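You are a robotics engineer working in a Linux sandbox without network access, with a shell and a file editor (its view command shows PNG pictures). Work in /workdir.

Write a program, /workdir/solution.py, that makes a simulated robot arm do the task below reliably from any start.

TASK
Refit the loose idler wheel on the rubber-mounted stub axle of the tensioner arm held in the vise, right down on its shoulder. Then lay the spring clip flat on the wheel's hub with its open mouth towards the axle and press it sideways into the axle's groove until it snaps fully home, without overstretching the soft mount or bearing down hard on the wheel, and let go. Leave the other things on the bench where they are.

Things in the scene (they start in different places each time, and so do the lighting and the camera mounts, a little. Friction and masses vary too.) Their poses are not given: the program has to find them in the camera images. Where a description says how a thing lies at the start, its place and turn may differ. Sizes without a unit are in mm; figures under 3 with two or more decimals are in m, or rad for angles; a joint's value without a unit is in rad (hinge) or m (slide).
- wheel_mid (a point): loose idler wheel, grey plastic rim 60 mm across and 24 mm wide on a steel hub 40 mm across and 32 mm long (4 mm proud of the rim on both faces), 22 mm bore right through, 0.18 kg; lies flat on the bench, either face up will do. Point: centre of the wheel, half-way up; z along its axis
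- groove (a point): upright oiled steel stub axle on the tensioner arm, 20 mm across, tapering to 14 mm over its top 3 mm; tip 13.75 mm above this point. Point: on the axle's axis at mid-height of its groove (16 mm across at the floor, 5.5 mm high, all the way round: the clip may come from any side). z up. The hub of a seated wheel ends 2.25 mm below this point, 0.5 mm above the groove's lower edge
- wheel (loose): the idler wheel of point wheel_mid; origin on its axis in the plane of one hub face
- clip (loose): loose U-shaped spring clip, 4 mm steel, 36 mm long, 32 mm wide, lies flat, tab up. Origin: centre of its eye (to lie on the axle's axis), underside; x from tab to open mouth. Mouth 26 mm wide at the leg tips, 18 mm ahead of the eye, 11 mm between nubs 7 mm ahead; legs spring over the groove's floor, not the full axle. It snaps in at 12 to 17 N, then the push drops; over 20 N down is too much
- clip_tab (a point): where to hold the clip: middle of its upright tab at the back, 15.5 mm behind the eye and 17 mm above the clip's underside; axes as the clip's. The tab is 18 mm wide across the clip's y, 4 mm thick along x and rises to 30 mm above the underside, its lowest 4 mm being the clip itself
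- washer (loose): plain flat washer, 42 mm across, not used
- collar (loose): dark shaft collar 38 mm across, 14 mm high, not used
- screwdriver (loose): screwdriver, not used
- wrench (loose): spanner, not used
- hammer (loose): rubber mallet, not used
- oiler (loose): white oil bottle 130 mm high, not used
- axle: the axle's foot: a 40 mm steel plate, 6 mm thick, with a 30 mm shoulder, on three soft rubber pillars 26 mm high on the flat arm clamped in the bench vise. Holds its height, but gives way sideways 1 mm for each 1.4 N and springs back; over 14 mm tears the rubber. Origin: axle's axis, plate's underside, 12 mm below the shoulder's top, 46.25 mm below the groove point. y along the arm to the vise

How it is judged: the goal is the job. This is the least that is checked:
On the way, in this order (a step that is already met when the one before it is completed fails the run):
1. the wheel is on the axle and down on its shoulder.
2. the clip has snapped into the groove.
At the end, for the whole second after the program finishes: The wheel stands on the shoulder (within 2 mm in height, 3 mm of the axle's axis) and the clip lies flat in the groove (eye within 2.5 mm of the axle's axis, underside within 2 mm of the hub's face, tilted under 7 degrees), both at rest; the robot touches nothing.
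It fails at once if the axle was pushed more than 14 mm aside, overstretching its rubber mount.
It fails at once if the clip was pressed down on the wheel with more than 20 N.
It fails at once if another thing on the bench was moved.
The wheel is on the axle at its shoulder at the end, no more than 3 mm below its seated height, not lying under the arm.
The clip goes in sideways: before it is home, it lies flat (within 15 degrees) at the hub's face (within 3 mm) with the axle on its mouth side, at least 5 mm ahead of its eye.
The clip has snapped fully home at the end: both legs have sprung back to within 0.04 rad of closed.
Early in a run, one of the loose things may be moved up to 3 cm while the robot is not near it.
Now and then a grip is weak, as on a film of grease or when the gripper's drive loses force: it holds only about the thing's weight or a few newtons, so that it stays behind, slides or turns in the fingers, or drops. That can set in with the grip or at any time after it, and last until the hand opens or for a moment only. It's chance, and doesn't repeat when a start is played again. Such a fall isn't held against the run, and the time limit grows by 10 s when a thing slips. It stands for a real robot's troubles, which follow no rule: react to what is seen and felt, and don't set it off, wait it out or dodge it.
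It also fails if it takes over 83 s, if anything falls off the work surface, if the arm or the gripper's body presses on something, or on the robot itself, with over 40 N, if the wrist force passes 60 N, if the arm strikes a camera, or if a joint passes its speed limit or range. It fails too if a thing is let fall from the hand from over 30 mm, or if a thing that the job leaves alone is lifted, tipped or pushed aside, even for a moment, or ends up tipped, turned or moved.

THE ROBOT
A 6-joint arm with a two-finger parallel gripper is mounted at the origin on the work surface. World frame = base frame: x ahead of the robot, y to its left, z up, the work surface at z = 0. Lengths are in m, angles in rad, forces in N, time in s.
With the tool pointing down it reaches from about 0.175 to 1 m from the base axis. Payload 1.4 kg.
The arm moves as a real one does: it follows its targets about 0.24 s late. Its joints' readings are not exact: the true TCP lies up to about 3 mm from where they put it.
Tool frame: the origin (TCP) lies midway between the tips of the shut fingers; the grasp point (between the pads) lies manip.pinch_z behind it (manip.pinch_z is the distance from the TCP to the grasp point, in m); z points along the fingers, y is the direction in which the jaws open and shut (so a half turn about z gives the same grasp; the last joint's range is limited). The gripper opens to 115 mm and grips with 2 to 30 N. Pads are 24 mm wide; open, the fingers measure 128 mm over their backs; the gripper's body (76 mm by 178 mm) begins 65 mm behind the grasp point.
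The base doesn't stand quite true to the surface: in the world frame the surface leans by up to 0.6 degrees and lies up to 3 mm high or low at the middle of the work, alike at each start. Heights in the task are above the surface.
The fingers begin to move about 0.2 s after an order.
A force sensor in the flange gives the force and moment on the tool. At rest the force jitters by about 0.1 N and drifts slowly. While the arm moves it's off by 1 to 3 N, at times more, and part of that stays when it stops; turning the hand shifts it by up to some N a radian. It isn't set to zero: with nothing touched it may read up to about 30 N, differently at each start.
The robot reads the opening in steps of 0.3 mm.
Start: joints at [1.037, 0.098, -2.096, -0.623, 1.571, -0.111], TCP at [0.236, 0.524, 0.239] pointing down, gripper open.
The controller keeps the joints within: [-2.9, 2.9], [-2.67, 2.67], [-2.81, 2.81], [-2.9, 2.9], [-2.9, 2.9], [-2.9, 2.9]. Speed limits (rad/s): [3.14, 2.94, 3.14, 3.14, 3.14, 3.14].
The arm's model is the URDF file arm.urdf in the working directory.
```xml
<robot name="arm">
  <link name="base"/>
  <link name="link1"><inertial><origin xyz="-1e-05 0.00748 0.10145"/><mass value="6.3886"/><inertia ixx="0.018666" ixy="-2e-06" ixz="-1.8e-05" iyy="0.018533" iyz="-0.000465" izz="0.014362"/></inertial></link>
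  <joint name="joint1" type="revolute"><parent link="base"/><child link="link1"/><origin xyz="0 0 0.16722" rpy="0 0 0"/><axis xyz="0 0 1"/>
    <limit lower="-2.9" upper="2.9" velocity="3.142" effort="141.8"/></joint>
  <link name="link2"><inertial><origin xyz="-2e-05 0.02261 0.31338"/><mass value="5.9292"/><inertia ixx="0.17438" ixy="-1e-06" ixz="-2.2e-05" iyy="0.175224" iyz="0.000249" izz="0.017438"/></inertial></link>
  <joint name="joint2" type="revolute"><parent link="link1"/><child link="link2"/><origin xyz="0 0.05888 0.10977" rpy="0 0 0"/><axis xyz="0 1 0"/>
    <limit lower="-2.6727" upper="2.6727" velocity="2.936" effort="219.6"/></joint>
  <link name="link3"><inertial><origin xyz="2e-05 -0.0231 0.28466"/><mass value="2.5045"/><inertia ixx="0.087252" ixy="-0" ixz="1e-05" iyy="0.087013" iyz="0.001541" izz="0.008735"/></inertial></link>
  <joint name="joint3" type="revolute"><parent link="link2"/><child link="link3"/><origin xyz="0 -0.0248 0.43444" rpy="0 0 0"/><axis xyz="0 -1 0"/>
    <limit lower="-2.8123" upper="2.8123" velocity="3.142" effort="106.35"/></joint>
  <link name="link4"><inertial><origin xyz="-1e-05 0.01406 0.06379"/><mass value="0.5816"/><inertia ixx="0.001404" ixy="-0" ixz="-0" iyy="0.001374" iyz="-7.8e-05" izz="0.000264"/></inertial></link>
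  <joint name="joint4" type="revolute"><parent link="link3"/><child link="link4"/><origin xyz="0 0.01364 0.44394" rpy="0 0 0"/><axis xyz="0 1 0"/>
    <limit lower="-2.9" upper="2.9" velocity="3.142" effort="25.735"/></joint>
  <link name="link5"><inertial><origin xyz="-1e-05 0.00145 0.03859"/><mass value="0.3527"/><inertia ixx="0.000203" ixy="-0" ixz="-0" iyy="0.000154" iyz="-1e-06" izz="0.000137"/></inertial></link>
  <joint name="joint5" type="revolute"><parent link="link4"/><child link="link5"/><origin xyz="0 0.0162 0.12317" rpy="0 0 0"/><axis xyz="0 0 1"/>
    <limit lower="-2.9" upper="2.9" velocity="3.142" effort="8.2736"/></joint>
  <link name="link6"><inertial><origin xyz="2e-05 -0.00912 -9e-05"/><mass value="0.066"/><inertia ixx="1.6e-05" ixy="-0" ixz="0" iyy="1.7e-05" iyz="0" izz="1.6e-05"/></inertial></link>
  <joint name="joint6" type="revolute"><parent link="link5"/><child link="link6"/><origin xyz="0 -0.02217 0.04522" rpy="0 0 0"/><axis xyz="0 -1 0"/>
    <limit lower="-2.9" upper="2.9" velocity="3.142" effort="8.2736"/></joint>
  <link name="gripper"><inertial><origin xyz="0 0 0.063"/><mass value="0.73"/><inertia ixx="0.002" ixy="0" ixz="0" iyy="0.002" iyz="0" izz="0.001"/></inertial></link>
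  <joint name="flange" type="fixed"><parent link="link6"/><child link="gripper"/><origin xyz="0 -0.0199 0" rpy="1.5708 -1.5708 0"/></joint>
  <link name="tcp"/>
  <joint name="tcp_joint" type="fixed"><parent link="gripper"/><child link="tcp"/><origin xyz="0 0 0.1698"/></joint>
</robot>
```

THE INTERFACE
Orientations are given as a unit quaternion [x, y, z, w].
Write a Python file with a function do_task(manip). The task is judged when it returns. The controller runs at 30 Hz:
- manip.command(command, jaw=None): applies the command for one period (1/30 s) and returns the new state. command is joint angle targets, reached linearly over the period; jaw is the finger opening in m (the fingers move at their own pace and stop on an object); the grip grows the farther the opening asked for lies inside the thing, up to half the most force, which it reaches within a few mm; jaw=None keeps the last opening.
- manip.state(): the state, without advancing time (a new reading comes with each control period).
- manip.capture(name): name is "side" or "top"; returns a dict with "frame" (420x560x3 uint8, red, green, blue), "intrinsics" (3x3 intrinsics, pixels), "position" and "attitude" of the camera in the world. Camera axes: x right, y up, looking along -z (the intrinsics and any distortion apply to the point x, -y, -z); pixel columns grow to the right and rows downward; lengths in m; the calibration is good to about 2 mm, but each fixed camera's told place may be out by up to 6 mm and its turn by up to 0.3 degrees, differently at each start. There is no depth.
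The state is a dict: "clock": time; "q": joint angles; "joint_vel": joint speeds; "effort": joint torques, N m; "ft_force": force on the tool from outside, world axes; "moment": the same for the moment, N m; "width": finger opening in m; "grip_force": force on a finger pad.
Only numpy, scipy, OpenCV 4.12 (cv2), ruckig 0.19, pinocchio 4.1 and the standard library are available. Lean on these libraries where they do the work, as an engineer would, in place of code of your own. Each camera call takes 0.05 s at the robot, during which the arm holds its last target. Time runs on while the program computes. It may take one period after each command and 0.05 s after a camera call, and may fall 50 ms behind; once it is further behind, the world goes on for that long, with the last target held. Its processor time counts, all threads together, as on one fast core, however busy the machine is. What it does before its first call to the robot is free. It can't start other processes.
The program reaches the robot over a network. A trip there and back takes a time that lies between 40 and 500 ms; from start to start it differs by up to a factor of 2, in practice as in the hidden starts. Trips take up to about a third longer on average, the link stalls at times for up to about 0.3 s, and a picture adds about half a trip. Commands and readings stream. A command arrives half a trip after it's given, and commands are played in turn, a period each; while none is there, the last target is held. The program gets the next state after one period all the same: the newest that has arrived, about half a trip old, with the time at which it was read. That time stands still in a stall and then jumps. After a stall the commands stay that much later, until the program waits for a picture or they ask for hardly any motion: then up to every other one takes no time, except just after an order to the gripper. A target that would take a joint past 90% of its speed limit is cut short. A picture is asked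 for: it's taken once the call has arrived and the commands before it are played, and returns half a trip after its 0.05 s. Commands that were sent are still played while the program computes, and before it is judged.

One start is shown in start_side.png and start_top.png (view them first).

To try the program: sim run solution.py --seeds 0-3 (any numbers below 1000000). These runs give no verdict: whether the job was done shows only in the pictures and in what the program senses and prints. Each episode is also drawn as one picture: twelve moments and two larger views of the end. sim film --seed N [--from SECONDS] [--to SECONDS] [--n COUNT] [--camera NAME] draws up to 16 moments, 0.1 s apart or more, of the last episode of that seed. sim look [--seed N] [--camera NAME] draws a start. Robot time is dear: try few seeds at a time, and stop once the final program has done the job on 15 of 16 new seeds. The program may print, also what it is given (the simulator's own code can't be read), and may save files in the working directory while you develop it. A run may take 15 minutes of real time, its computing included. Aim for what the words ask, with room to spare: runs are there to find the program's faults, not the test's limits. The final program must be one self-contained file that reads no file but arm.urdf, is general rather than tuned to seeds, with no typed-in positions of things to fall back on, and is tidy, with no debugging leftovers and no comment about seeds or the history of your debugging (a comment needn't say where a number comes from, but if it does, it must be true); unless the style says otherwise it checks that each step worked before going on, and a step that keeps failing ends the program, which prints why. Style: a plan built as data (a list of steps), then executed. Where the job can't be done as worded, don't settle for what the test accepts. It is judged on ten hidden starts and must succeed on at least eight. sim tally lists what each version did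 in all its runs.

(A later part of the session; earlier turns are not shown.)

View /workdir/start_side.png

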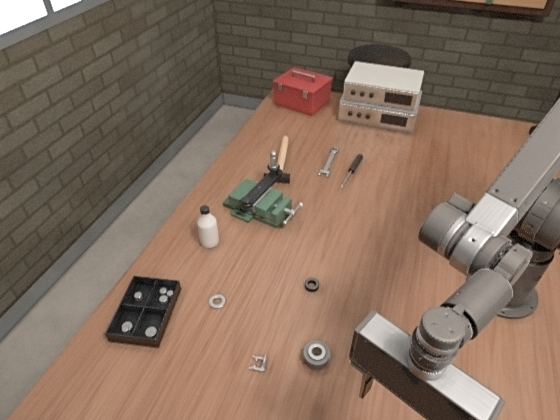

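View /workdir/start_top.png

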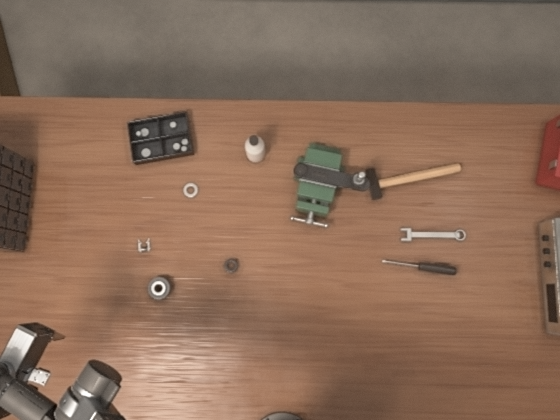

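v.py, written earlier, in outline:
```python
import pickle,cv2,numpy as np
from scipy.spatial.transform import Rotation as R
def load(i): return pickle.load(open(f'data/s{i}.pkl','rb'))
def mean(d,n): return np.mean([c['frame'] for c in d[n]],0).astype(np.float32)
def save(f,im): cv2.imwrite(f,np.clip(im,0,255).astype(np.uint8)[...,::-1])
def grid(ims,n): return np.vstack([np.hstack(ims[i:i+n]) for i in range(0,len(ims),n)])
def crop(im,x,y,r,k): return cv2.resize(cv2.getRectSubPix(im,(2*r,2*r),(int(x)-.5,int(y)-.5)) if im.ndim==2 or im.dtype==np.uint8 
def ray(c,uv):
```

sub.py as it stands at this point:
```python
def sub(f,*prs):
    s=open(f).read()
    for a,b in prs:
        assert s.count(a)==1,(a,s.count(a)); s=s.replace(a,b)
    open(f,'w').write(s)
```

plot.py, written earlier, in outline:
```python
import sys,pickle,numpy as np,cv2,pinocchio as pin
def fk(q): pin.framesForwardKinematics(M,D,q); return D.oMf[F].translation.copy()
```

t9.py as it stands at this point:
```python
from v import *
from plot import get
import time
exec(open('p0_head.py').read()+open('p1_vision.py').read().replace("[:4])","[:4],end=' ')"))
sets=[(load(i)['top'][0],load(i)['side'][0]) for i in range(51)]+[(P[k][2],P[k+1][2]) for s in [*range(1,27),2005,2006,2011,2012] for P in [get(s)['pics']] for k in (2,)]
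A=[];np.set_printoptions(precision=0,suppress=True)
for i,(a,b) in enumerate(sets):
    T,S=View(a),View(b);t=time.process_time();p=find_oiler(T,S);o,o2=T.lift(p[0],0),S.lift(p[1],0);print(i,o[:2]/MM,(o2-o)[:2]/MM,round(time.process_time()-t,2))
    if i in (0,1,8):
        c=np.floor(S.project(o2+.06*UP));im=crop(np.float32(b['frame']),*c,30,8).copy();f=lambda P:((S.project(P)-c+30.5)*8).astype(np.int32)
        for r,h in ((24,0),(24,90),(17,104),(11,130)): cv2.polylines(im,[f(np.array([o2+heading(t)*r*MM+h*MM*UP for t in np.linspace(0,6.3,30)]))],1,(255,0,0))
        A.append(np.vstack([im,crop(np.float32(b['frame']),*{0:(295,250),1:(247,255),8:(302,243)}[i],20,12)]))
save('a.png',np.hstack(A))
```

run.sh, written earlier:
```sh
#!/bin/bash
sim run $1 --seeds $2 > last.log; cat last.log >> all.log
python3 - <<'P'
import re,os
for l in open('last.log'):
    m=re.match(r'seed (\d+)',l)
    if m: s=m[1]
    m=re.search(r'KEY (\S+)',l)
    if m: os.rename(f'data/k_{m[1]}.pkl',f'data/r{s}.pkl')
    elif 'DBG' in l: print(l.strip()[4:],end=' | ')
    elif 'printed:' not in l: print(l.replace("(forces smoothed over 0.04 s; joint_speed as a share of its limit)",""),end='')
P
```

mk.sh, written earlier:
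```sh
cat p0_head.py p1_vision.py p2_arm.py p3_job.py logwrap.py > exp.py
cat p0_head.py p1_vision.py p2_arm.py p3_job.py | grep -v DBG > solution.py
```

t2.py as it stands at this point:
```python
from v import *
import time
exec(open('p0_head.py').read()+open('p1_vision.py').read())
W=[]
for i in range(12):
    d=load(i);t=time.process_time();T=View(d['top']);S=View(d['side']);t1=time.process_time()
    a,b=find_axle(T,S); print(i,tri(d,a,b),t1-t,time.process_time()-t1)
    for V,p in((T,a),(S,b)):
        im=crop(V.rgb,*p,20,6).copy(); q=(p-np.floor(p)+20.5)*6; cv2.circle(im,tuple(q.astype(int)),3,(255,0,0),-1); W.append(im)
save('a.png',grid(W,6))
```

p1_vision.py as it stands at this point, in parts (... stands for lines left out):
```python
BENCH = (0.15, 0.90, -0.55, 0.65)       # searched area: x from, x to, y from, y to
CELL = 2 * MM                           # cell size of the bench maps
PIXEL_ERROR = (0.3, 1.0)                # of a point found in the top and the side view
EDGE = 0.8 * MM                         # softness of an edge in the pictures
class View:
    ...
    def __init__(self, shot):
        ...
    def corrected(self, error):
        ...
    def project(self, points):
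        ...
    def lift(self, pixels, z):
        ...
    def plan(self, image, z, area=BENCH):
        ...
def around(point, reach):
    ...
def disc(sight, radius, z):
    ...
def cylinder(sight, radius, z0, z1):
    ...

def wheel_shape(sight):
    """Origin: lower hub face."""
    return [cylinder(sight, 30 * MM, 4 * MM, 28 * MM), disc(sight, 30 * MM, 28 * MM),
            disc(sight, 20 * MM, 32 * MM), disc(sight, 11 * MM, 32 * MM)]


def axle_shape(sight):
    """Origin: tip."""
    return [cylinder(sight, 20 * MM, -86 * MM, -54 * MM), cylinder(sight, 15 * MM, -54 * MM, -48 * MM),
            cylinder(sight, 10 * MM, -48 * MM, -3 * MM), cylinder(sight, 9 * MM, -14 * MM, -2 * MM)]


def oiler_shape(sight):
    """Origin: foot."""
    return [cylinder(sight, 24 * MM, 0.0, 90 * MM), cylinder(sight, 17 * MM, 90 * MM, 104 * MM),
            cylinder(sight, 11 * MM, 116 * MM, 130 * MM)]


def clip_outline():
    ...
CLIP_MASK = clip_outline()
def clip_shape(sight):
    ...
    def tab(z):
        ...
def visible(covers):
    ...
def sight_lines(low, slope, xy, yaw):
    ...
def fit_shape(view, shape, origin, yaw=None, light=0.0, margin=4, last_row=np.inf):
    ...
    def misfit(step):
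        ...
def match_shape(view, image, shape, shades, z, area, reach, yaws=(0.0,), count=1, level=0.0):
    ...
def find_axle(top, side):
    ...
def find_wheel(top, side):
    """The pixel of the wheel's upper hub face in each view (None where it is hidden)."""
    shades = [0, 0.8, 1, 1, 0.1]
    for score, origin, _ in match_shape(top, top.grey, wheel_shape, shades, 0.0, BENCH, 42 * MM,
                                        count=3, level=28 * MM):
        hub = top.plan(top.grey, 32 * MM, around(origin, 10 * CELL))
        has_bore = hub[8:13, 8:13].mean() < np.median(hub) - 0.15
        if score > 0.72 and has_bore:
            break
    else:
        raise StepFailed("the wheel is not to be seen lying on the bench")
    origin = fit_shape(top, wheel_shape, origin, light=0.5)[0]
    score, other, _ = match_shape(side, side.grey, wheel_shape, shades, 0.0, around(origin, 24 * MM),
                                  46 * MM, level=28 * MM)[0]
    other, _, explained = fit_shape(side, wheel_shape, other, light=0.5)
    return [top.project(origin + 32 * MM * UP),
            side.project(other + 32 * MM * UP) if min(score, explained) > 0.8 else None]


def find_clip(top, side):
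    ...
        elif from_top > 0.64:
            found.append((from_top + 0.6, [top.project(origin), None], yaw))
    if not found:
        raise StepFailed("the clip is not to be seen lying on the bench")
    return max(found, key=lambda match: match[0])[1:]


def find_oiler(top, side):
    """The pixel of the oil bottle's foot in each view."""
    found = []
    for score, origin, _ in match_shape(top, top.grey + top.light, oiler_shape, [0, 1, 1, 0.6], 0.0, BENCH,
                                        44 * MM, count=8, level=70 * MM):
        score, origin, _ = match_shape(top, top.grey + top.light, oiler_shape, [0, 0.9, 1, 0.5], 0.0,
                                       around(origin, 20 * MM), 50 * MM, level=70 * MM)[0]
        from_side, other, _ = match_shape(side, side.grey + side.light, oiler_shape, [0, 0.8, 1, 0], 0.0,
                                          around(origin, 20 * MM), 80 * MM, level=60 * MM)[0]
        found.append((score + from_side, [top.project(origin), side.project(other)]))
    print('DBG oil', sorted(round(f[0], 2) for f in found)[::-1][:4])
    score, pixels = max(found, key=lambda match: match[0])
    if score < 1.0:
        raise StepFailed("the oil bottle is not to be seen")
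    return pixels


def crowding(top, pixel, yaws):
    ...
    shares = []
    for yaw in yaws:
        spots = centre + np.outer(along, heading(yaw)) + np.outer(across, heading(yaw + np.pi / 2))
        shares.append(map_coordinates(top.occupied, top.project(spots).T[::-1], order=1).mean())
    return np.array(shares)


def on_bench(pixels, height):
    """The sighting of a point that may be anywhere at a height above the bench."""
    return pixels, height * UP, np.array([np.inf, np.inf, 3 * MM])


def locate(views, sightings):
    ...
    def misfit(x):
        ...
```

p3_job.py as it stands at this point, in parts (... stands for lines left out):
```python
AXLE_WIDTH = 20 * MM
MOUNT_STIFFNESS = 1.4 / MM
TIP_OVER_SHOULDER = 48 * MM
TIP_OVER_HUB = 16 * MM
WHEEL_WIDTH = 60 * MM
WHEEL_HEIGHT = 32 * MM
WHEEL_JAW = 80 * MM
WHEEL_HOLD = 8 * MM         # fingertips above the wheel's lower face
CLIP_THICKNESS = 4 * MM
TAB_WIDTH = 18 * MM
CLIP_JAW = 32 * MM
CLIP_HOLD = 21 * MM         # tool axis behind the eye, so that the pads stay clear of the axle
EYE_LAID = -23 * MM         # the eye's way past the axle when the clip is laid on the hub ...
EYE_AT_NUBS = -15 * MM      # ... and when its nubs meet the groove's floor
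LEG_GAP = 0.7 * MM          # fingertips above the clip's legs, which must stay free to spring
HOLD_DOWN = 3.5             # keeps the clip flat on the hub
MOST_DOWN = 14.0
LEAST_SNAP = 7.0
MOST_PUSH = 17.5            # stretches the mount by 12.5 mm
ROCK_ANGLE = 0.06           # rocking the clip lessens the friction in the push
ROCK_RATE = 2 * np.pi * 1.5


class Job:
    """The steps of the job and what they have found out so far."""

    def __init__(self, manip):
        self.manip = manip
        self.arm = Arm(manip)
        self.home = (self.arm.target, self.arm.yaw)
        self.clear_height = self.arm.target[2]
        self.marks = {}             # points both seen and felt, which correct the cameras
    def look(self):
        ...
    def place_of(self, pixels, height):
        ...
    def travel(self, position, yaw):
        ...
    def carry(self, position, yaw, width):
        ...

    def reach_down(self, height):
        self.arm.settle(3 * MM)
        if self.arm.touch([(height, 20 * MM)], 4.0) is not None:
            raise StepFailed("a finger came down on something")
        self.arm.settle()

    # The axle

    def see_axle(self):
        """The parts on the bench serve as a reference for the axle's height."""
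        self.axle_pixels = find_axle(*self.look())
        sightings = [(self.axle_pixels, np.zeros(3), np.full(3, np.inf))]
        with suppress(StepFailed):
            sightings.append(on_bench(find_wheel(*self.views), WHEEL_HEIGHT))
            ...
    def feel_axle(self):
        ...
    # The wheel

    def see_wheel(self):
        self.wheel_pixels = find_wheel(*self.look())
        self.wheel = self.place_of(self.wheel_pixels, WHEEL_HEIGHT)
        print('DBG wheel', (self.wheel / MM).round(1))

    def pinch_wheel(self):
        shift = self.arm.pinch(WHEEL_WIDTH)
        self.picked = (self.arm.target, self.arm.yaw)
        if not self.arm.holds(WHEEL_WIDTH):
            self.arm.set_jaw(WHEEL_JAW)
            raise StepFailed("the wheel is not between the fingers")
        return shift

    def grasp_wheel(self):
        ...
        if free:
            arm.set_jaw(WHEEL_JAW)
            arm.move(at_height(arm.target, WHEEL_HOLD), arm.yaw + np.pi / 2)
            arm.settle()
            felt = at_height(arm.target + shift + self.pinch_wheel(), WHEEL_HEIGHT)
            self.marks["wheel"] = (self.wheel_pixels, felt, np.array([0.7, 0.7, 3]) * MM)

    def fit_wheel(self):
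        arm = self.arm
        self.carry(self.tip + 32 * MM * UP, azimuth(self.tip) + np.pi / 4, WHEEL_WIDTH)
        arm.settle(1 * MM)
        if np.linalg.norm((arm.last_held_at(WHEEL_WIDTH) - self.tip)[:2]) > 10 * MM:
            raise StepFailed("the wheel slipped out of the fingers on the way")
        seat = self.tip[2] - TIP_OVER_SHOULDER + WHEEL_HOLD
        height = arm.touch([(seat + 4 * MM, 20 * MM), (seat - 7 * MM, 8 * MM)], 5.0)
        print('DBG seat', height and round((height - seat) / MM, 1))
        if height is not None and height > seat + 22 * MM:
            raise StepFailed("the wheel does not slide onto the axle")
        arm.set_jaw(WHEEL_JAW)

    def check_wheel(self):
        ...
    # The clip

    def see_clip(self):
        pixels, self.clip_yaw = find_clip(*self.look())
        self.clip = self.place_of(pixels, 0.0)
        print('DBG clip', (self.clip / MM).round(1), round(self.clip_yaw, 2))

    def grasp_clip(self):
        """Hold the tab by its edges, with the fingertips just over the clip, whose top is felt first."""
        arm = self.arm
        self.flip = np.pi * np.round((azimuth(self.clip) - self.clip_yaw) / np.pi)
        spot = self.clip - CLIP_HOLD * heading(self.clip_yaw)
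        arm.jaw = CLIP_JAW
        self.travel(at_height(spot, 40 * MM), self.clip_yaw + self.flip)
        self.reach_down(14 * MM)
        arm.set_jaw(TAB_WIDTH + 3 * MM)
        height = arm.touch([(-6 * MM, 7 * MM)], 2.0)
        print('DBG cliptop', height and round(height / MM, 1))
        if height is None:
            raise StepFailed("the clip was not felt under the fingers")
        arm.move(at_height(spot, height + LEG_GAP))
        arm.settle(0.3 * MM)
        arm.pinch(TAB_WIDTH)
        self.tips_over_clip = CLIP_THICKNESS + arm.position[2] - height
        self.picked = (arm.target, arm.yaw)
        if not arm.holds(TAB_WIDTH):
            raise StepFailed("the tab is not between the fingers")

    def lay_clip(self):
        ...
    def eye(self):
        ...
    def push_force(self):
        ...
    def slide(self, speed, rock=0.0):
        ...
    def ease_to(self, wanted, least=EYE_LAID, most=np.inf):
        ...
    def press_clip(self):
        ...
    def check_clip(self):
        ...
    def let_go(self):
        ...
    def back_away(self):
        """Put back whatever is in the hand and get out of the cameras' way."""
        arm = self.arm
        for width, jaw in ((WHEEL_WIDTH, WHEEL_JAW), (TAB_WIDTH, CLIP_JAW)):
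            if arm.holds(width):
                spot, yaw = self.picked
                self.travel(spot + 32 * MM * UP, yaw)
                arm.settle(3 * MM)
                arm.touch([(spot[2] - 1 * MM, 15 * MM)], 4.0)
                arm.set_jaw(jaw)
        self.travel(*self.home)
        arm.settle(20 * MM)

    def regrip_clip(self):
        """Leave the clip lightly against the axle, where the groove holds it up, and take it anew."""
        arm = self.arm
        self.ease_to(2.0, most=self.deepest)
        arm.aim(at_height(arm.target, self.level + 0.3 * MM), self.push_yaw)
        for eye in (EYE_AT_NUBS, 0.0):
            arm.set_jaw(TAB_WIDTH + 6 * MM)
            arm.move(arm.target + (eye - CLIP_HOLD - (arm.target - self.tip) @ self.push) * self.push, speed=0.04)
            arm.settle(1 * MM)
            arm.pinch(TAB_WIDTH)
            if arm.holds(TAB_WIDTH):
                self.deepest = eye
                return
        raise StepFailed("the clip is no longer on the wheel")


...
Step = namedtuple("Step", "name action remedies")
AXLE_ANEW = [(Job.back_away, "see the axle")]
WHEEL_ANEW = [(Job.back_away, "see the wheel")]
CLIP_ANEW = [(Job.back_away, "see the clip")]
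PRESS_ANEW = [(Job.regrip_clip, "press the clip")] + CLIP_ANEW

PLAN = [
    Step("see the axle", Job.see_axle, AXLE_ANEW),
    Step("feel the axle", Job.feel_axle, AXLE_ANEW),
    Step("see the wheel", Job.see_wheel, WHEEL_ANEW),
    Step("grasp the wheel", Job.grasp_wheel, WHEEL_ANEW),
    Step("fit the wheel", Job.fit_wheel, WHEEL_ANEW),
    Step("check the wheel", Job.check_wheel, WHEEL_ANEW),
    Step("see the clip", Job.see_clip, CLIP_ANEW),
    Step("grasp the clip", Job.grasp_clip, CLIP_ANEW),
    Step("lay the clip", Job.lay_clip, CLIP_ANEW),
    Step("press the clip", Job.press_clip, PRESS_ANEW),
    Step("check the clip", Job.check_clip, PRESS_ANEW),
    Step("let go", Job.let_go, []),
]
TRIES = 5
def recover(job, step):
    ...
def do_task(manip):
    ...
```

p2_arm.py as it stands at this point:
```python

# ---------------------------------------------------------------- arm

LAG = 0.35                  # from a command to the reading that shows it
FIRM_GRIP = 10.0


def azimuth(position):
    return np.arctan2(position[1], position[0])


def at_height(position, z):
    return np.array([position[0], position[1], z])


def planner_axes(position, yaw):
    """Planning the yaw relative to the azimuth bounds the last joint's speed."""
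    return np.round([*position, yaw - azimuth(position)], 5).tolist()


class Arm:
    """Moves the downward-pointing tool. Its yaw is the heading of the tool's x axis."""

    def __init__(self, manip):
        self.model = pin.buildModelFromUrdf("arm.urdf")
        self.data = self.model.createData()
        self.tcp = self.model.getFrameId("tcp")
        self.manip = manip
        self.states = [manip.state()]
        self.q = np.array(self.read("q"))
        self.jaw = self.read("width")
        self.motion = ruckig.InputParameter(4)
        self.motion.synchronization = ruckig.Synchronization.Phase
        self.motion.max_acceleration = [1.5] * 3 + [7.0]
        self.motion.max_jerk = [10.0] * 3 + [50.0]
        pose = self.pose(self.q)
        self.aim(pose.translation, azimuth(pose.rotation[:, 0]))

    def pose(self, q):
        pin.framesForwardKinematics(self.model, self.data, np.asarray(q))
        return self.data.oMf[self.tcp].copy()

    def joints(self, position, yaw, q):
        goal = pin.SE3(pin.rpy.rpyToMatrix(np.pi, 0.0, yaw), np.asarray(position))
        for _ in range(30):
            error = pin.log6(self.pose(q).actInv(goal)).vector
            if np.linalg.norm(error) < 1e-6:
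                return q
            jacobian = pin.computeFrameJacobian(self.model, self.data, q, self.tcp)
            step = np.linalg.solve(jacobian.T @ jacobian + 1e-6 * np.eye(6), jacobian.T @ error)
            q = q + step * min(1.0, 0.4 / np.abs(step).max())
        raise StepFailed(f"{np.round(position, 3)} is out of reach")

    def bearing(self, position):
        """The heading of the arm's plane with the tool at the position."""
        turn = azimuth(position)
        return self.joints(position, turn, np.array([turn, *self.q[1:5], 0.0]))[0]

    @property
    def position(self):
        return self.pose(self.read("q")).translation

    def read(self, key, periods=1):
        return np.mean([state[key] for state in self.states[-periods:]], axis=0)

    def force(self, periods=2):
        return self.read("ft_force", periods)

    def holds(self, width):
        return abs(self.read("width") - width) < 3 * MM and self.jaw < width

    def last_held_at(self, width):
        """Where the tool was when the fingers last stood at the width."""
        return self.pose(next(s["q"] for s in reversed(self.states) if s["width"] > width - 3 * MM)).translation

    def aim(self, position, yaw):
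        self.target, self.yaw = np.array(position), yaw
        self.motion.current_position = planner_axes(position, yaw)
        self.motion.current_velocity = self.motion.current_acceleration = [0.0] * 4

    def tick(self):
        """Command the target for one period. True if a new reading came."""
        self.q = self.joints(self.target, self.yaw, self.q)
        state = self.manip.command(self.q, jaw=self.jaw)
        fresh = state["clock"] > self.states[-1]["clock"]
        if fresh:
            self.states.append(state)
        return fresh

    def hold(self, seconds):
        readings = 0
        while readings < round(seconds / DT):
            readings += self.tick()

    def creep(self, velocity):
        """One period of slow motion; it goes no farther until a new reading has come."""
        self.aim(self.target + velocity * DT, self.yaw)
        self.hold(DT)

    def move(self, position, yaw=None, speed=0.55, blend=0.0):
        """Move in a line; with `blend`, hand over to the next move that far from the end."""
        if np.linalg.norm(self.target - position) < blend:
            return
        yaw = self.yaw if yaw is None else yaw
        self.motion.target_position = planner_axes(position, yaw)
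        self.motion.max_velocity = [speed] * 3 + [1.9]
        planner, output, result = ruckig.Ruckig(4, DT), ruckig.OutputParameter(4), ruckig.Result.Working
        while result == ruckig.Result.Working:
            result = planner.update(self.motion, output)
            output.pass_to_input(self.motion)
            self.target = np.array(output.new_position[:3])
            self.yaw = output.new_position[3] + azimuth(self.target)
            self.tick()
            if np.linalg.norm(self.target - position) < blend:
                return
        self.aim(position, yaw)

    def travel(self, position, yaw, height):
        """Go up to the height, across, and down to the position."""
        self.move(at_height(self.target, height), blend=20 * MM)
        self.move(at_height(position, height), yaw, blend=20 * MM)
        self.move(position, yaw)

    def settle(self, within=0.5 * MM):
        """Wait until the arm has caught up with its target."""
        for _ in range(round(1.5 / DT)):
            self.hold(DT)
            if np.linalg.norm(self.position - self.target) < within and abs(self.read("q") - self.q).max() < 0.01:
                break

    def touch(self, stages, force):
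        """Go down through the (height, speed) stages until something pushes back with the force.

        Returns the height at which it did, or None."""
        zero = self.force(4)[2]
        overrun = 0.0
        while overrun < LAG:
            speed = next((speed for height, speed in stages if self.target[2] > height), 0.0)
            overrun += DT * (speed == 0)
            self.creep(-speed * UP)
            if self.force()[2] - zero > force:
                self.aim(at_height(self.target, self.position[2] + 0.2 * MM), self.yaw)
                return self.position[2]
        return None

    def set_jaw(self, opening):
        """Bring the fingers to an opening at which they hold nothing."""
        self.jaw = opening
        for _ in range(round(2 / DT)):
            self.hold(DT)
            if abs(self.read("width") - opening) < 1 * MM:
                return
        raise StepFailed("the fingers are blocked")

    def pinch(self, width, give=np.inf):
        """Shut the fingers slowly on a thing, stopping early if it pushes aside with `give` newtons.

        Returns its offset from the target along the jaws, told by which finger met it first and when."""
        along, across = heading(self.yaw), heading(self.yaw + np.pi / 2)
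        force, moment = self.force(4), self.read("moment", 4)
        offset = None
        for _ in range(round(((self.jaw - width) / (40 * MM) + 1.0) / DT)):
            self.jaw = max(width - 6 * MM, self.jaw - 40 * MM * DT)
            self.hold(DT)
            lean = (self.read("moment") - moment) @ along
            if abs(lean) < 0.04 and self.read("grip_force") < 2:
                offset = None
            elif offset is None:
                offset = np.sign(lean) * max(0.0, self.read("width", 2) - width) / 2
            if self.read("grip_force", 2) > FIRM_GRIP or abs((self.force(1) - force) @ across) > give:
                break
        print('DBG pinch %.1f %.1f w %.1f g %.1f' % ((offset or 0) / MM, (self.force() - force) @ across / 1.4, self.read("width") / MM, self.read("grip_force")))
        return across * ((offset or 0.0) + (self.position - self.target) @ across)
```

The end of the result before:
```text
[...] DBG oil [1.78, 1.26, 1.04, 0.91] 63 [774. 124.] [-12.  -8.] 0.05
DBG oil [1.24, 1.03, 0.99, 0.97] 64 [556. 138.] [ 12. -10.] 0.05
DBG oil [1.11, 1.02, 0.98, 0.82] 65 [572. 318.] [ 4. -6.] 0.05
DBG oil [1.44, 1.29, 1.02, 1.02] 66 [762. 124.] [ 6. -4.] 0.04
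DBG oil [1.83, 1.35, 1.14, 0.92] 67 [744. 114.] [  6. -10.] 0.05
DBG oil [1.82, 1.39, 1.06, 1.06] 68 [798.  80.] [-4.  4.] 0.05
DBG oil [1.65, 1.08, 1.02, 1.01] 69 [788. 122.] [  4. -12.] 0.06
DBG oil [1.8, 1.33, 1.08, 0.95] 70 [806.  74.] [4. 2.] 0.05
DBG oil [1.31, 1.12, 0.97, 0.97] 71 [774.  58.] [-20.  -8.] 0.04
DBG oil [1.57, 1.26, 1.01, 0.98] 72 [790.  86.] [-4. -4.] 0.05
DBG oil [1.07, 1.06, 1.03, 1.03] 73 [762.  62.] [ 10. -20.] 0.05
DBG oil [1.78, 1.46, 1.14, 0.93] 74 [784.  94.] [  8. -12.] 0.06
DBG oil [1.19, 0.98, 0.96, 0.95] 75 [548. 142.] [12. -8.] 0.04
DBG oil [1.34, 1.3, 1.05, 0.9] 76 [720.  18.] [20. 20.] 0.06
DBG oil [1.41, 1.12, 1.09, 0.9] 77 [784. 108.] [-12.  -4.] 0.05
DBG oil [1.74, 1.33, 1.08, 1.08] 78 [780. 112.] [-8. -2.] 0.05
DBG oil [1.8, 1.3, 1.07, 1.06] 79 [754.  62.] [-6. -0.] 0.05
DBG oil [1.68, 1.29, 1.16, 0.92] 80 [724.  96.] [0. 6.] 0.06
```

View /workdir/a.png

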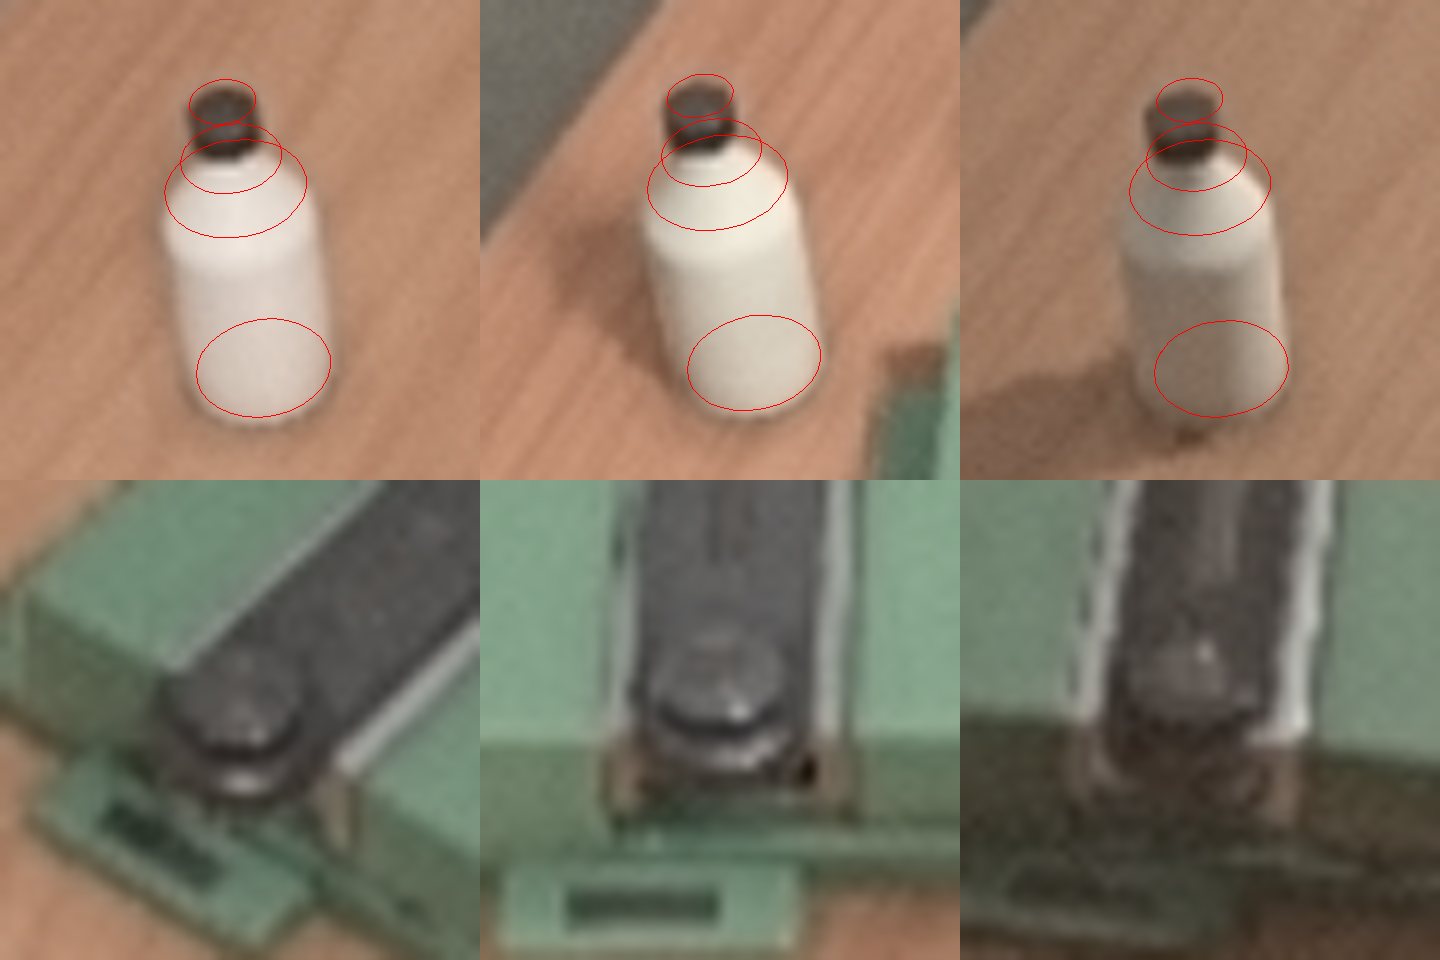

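```bash
cd /workdir; python3 - <<'E'
from v import *
exec(open('p0_head.py').read()+open('p1_vision.py').read())
A=[]
for i in (7,14,15,21,23,25,27,28,34,36,38,39,42,47):
    for n in CAMERAS:
        c=load(i)[n][0];V=View(c);p=V.project([.775,.09,.06])
        A+=[crop(np.float32(c['frame']),*p,36,2.5),np.dstack([crop(V.grey,*p,36,2.5)*255]*3)]
save('a.png',grid(A,8))
E
```

View /workdir/a.png

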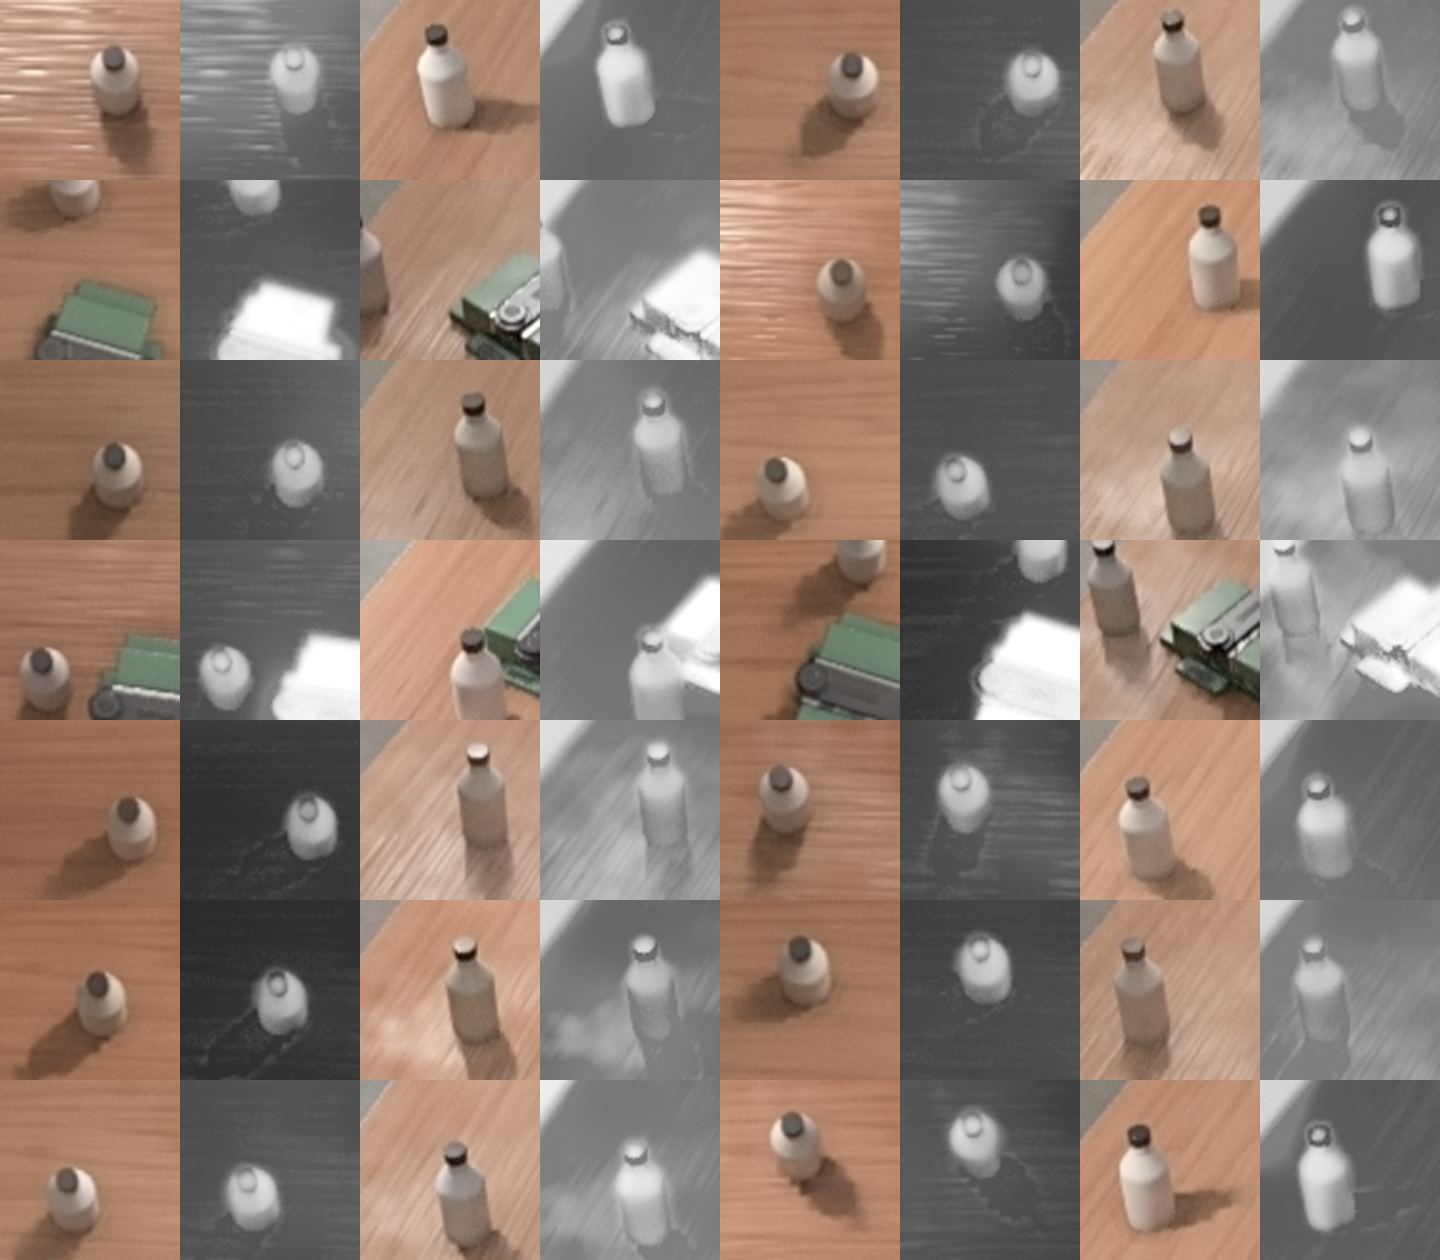

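```bash
cd /workdir; python3 - <<'E'
from sub import sub
s=open('p1_vision.py').read()
a=s.index("def find_oiler");b=s.index("def on_bench")
s=s[:a]+'''def find_oiler(top, near):
    """The pixel of the oil bottle's foot in the top view, or None if it is not near the point."""
    shades = [0, 0.9, 1, 0.8]
    found = []
    for _, origin, _ in match_shape(top, top.grey, oiler_shape, shades, 0.0, around(near, 0.2), 40 * MM,
                                    count=4, level=50 * MM):
        score, origin, _ = match_shape(top, top.grey, oiler_shape, shades, 0.0, around(origin, 14 * MM),
                                       40 * MM, level=50 * MM)[0]
        as_wheel = match_shape(top, top.grey, wheel_shape, WHEEL_SHADES, 0.0, around(origin, 20 * MM),
                               40 * MM, level=28 * MM)[0][0]
        print('DBG oil %.2f %.2f' % (score, as_wheel))
        if score > max(0.7, as_wheel):
            found.append((score, top.project(origin)))
    return max(found, key=lambda match: match[0])[1] if found else None


def crowding(top, pixel, yaws):
    """For each tool yaw, how much lies where the open fingers go on either side of the wheel."""
    along, across = np.meshgrid(np.linspace(-14, 14, 11) * MM, np.outer([-1, 1], [40, 44, 48, 52]) * MM)
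    centre = top.lift(pixel, 32 * MM) - 16 * MM * UP
    shares = []
    for yaw in yaws:
        spots = centre + np.outer(along, heading(yaw)) + np.outer(across, heading(yaw + np.pi / 2))
        shares.append(map_coordinates(top.occupied, top.project(spots).T[::-1], order=1).mean())
    return np.array(shares)


def find_free_spot(top, near, oiler):
    """The nearest place on the bench with nothing round it, well away from the oil bottle."""
    room = cv2.distanceTransform(np.uint8(top.plan(top.occupied, 0.0) < 0.5), cv2.DIST_L2, 5) * CELL
    spots = np.argwhere(room > 70 * MM) * CELL + [BENCH[0], BENCH[2]]
    spots = spots[(spots[:, 0] > 0.4) & (np.linalg.norm(spots, axis=1) < 0.72)]
    if oiler is not None:
        spots = spots[np.linalg.norm(spots - oiler[:2], axis=1) > 0.18]
    if not len(spots):
        raise StepFailed("there is no free place on the bench")
    return spots[np.linalg.norm(spots - near[:2], axis=1).argmin()]


'''+s[b:]
s=s.replace("""cylinder(sight, 24 * MM, 0.0, 90 * MM), cylinder(sight, 17 * MM, 90 * MM, 104 * MM),
            cylinder(sight, 11 * MM,""","""cylinder(sight, 26 * MM, 0.0, 80 * MM), cylinder(sight, 18 * MM, 80 * MM, 98 * MM),
            cylinder(sight, 12 * MM,""")
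s=s.replace("    shades = [0, 0.8, 1, 1, 0.1]\n","").replace("wheel_shape, shades,","wheel_shape, WHEEL_SHADES,")
s=s.replace("def axle_shape","WHEEL_SHADES = [0, 0.8, 1, 1, 0.1]      # greyness of the bench and of each of those surfaces\n\n\ndef axle_shape")
open('p1_vision.py','w').write(s)

s=open('p3_job.py').read()
a=s.index("    def pinch_wheel");b=s.index("    def fit_wheel")
s=s[:a]+'''    def wheel_has_room(self):
        """For each of the TWISTS, whether both the fingers and the gripper's body are clear."""
        yaws = azimuth(self.wheel) + TWISTS
        return ((crowding(self.views[0], self.wheel_pixels[0], yaws) < 0.02)
                & [self.oiler_gap(self.wheel, yaw) > SAFE_GAP for yaw in yaws])

    def plan_wheel_grasp(self):
        clear = self.wheel_has_room()
        starts = [twist for i, twist in enumerate(TWISTS[:-6]) if clear[i:i + 7].all()]
        if not starts:
            raise StepFailed("the hand has no room for a quarter turn round it")
        self.wheel_yaw = azimuth(self.wheel) + min(starts, key=lambda twist: abs(twist + np.pi / 4))

    def grasp_wheel(self):
        """Two pinches at right angles bring the bore onto the tool's axis."""
        arm = self.arm
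        arm.jaw = WHEEL_JAW
        self.travel(at_height(self.wheel, WHEEL_HEIGHT + 10 * MM), self.wheel_yaw)
        self.reach_down(WHEEL_HOLD + 8 * MM)
        shift = self.take(WHEEL_WIDTH)
        arm.set_jaw(WHEEL_JAW)
        arm.move(at_height(arm.target, WHEEL_HOLD), arm.yaw + np.pi / 2)
        arm.settle()
        felt = at_height(arm.target + shift + self.take(WHEEL_WIDTH), WHEEL_HEIGHT)
        self.marks["wheel"] = (self.wheel_pixels, felt, np.array([0.7, 0.7, 3]) * MM)

'''+s[b:]
open('p3_job.py','w').write(s)
sub('p3_job.py',
("CLIP_JAW = 32 * MM\n","TAB_BEHIND_EYE = 15.5 * MM\nCLIP_JAW = 32 * MM\n"),
("ROCK_RATE = 2 * np.pi * 1.5\n","""ROCK_RATE = 2 * np.pi * 1.5
OPEN_JAW = {WHEEL_WIDTH: WHEEL_JAW, TAB_WIDTH: CLIP_JAW, CLIP_THICKNESS: 20 * MM}     # by the width held
TWISTS = np.radians(np.arange(-150, 151, 15))       # tool yaws, less the azimuth, that the last joint allows
OILER_RADIUS = 27 * MM      # the oil bottle alone is tall enough to meet the gripper's body
SAFE_GAP = 12 * MM
"""),
("    # The axle\n",'''    def take(self, width):
        """Grip a part on the bench; returns how far from the target it lay."""
        shift = self.arm.pinch(width)
        self.resting_place = (self.arm.target, self.arm.yaw)
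        if not self.arm.holds(width):
            self.arm.set_jaw(OPEN_JAW[width])
            raise StepFailed("it is not between the fingers")
        return shift

    def see_oiler(self, near):
        pixel = find_oiler(self.views[0], near)
        self.oiler = None if pixel is None else self.place_of([pixel, None], 0.0)
        print('DBG oiler', self.oiler)

    def oiler_gap(self, position, yaw):
        """The gap from the oil bottle to the gripper's body and to the box on its +x side."""
        if self.oiler is None:
            return np.inf
        away = np.array([heading(yaw), heading(yaw + np.pi / 2)]) @ (self.oiler - position) / MM
        return min(np.linalg.norm(np.maximum(np.abs(away - centre) - half, 0))
                   for centre, half in (((0, 0), (38, 89)), ((60, 0), (25, 22)))) * MM - OILER_RADIUS

    # The axle
'''),
("        print('DBG wheel'","        self.see_oiler(self.wheel)\n        print('DBG wheel'"),
("        print('DBG clip',","        self.see_oiler(self.clip)\n        print('DBG clip',"),
("    def grasp_clip(self):",'''    def plan_clip_grasp(self):
        """The hand may face either way along the clip."""
        self.clip_spot = self.clip - CLIP_HOLD * heading(self.clip_yaw)
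        for yaw in reachable_yaws(self.clip_spot, self.clip_yaw):
            if self.oiler_gap(self.clip_spot, yaw) > SAFE_GAP:
                self.flip = yaw - self.clip_yaw
                return
        raise StepFailed("the oil bottle is in the hand's way")

    def grasp_clip(self):'''),
("""        self.flip = np.pi * np.round((azimuth(self.clip) - self.clip_yaw) / np.pi)
        spot = self.clip - CLIP_HOLD * heading(self.clip_yaw)
""",""),
("at_height(spot, 40 * MM)","at_height(self.clip_spot, 40 * MM)"),("at_height(spot, height + LEG_GAP)","at_height(self.clip_spot, height + LEG_GAP)"),
("""        arm.pinch(TAB_WIDTH)
        self.tips_over_clip = CLIP_THICKNESS + arm.position[2] - height
        self.picked = (arm.target, arm.yaw)
        if not arm.holds(TAB_WIDTH):
            raise StepFailed("the tab is not between the fingers")
""","""        self.take(TAB_WIDTH)
        self.tips_over_clip = CLIP_THICKNESS + arm.position[2] - height
"""),
("in ((WHEEL_WIDTH, WHEEL_JAW), (TAB_WIDTH, CLIP_JAW)):","in OPEN_JAW.items():"),
("spot, yaw = self.picked","spot, yaw = self.resting_place"),
("Put back whatever","Put down whatever"),
("    def regrip_clip(",'''    def move_aside(self, spot, yaws, width):
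        """Take a part by the first of the yaws that is clear of the oil bottle, and put it in a free place."""
        yaw = max(yaws, key=lambda yaw: min(self.oiler_gap(spot, yaw), 2 * SAFE_GAP), default=None)
        if yaw is None or self.oiler_gap(spot, yaw) < 3 * MM:
            raise StepFailed("it cannot be gripped without touching something else")
        free = at_height(find_free_spot(self.views[0], spot, self.oiler), spot[2])
        print('DBG aside', free.round(3), round(yaw - azimuth(spot), 2), self.oiler_gap(spot, yaw))
        self.arm.jaw = OPEN_JAW[width]
        self.travel(at_height(spot, 65 * MM), yaw)
        self.arm.settle(2 * MM)
        self.arm.move(at_height(spot, 40 * MM), speed=0.05)
        self.reach_down(spot[2])
        self.take(width)
        self.resting_place = (free, yaw - azimuth(spot) + azimuth(free))
        self.back_away()

    def move_wheel_aside(self):
        yaws = azimuth(self.wheel) + TWISTS[np.argsort(np.abs(TWISTS))]
        yaws = yaws[crowding(self.views[0], self.wheel_pixels[0], yaws) < 0.05]
        self.move_aside(at_height(self.wheel, WHEEL_HEIGHT / 2), yaws, WHEEL_WIDTH)

    def move_clip_aside(self):
        """Gripping the tab by its faces turns the hand a quarter turn; the pads square a slightly skew tab."""
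        tab = at_height(self.clip - TAB_BEHIND_EYE * heading(self.clip_yaw), 15 * MM)
        yaws = [yaw for skew in (0.0, -0.2, 0.2, -0.4, 0.4)
                for yaw in reachable_yaws(tab, self.clip_yaw + np.pi / 2 + skew)]
        self.move_aside(tab, yaws, CLIP_THICKNESS)

    def regrip_clip('''),
("class Job:",'''def reachable_yaws(position, yaw):
    """The yaw and its opposite as far as the last joint allows, the smaller twist first."""
    twists = (yaw + np.array([0, np.pi]) - azimuth(position) + np.pi) % (2 * np.pi) - np.pi
    return [azimuth(position) + twist for twist in sorted(twists, key=abs) if abs(twist) <= TWISTS[-1]]


class Job:'''),
('''    Step("grasp the wheel"''','''    Step("find room at the wheel", Job.plan_wheel_grasp, [(Job.move_wheel_aside, "see the wheel")] + WHEEL_ANEW),\n    Step("grasp the wheel"'''),
('''    Step("grasp the clip"''','''    Step("find room at the clip", Job.plan_clip_grasp, [(Job.move_clip_aside, "see the clip")] + CLIP_ANEW),\n    Step("grasp the clip"'''))
sub('p2_arm.py',("max(width - 6 * MM, self.jaw","max(0.0, width - 6 * MM, self.jaw"))
E
sh mk.sh; cat > t9.py <<'E'
from v import *
from plot import get
exec(open('p0_head.py').read()+open('p1_vision.py').read().replace("print('DBG oil %.2f %.2f' % (score, as_wheel))","L.append((round(score,2),round(as_wheel,2),origin))"))
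sets=[(load(i)['top'][0],load(i)['side'][0]) for i in range(51)]+[(P[k][2],P[k+1][2]) for s in [*range(1,27),2005,2006,2011,2012] for P in [get(s)['pics']] for k in (2,)]
tr=[];fa=[]
for i,(a,b) in enumerate(sets):
    T=View(a);L=[];p=find_oiler(T,[.72,.15])
    if p is None: print(i,'none',[l[:2] for l in L]);continue
    o=T.lift(p,0);find_oiler(T,[.52,.25])
    if o[0]<.69: print(i,o)
    for s,w,q in L: (tr if np.linalg.norm(q-o)<.03 else fa).append((s,w))
    tr=[t for t in tr]; 
print('true',sorted(tr)[:6],sorted(round(s-w,2) for s,w in tr)[:6]);print('false',sorted([f for f in fa if f[0]>f[1]-.03])[-6:])
E
OMP_NUM_THREADS=1 python3 t9.py; for s in 2000 2012; do ./run.sh exp.py $s; done; sim tally | tail -1
```

```text
51 none [(0.86, 0.93), (0.61, 0.58), (0.56, 0.51), (0.5, 0.52)]
76 none [(0.63, 0.56), (0.58, 0.54), (0.66, 0.6), (0.6, 0.47)]
true [(0.81, 0.66), (0.81, 0.68), (0.82, 0.59), (0.82, 0.69), (0.82, 0.79), (0.82, 0.79)] [0.03, 0.03, 0.03, 0.03, 0.05, 0.05]
false [(0.91, 0.93), (0.91, 0.93), (0.93, 0.92), (0.93, 0.92), (0.93, 0.93), (0.93, 0.93)]
seed 2000: ran (73.39 s, 0.47 s of it while the program computed)
  peaks : {'wrist_N': 13.4, 'joint_speed': 0.61}
see the axle 0.0 | tip [514.9 -77.1 155.1] | feel the axle 0.0 | pinch -2.8 -1.9 w 22.4 g 1.3 | pinch -1.1 -1.2 w 19.8 g 15.0 | tip [515.8 -80.3 156.4] | see the wheel 12.3 | oil 0.95 0.82 | oil 0.86 0.94 | oil 0.62 0.59 | oil 0.56 0.50 | oiler [7.47042236e-01 2.64580235e-02 2.05889993e-19] | wheel [686.5  99.6  32. ] | find room at the wheel 12.3 |     Could not find room at the wheel: the hand has no room for a quarter turn round it
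aside [0.608 0.164 0.016] 1.83 0.026095190002284826 | pinch -1.1 0.1 w 60.3 g 15.0 | see the wheel 27.0 | oil 0.96 0.83 | oil 0.86 0.95 | oil 0.68 0.61 | oil 0.57 0.46 | oiler [ 7.46701829e-01  2.68324554e-02 -1.30104261e-19] | wheel [608.1 164.   31.6] | find room at the wheel 27.0 | grasp the wheel 27.0 | pinch 2.1 -0.2 w 60.3 g 15.0 | pinch 0.8 0.0 w 58.8 g 15.0 | fit the wheel 35.2 | seat -0.6 | check the wheel 42.5 | hub -0.04 | see the clip 45.4 | oil 0.68 0.61 | oil 0.58 0.54 | oil 0.63 0.54 | oil 0.55 0.47 | oiler None | clip [482.5 377.3   0.7] 5.49 | find room at the clip 45.4 | grasp the clip 45.4 | cliptop 5.9 | pinch 0.2 -0.1 w 17.8 g 15.0 | lay the clip 54.2 | lay -0.12 | press the clip 61.6 |     The push rose to 13.0 N and dropped.
push 13.0 8.7 eye 1.4 | check the clip 67.5 | tug -4.1 eye -2.8 slack 0.8 | home 1.5 eye 1.1 | let go 70.4 |     The wheel is seated and the clip is home.
seed 2000 drawn, picture: /workdir/pics/film_123_2000.png
1 run
seed 2012: ran (70.26 s, 0.63 s of it while the program computed)
  peaks : {'wrist_N': 12.27, 'joint_speed': 0.6}
see the axle 0.0 | tip [ 543.6 -234.1  142.3] | feel the axle 0.0 | pinch -1.4 -1.3 w 19.8 g 15.0 | pinch -1.8 -1.3 w 19.8 g 15.0 | tip [ 542.2 -236.5  150.9] | see the wheel 12.1 | oil 0.89 0.94 | oil 0.62 0.58 | oil 0.64 0.41 | oil 0.57 0.46 | oiler None | wheel [500.2 174.8  31. ] | find room at the wheel 12.1 | grasp the wheel 12.1 | pinch 0.0 -0.3 w 59.4 g 15.0 | pinch -3.1 -0.3 w 60.0 g 15.0 | fit the wheel 20.1 | seat -0.2 | check the wheel 27.6 | hub -0.04 | see the clip 30.4 | oil 0.92 0.82 | oil 0.71 0.46 | oil 0.61 0.57 | oil 0.57 0.46 | oiler [ 7.26845098e-01  9.41287499e-02 -6.92747764e-19] | clip [6.543e+02 1.625e+02 2.000e-01] 0.83 | find room at the clip 30.4 |     Could not find room at the clip: the oil bottle is in the hand's way
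aside [0.564 0.174 0.015] 2.18 0.03463541152714518 | pinch -0.2 0.3 w 4.0 g 15.0 | see the clip 44.9 | oil 0.92 0.82 | oil 0.61 0.57 | oil 0.71 0.47 | oil 0.61 0.51 | oiler [7.26492373e-01 9.56973267e-02 4.34991366e-19] | clip [5.740e+02 1.861e+02 2.000e-01] 0.92 | find room at the clip 44.9 | grasp the clip 44.9 | cliptop 4.3 | pinch -0.0 0.1 w 17.8 g 15.0 | lay the clip 52.7 | lay -0.5 | press the clip 59.6 |     The push rose to 11.6 N and dropped.
push 11.6 8.1 eye -1.2 | check the clip 64.5 | tug -4.9 eye -4.7 slack -0.4 | home 2.2 eye 0.9 | let go 67.3 |     The wheel is seated and the clip is home.
seed 2012 drawn, picture: /workdir/pics/film_124_2012.png
1 run
The program as it stands hasn't run.
```

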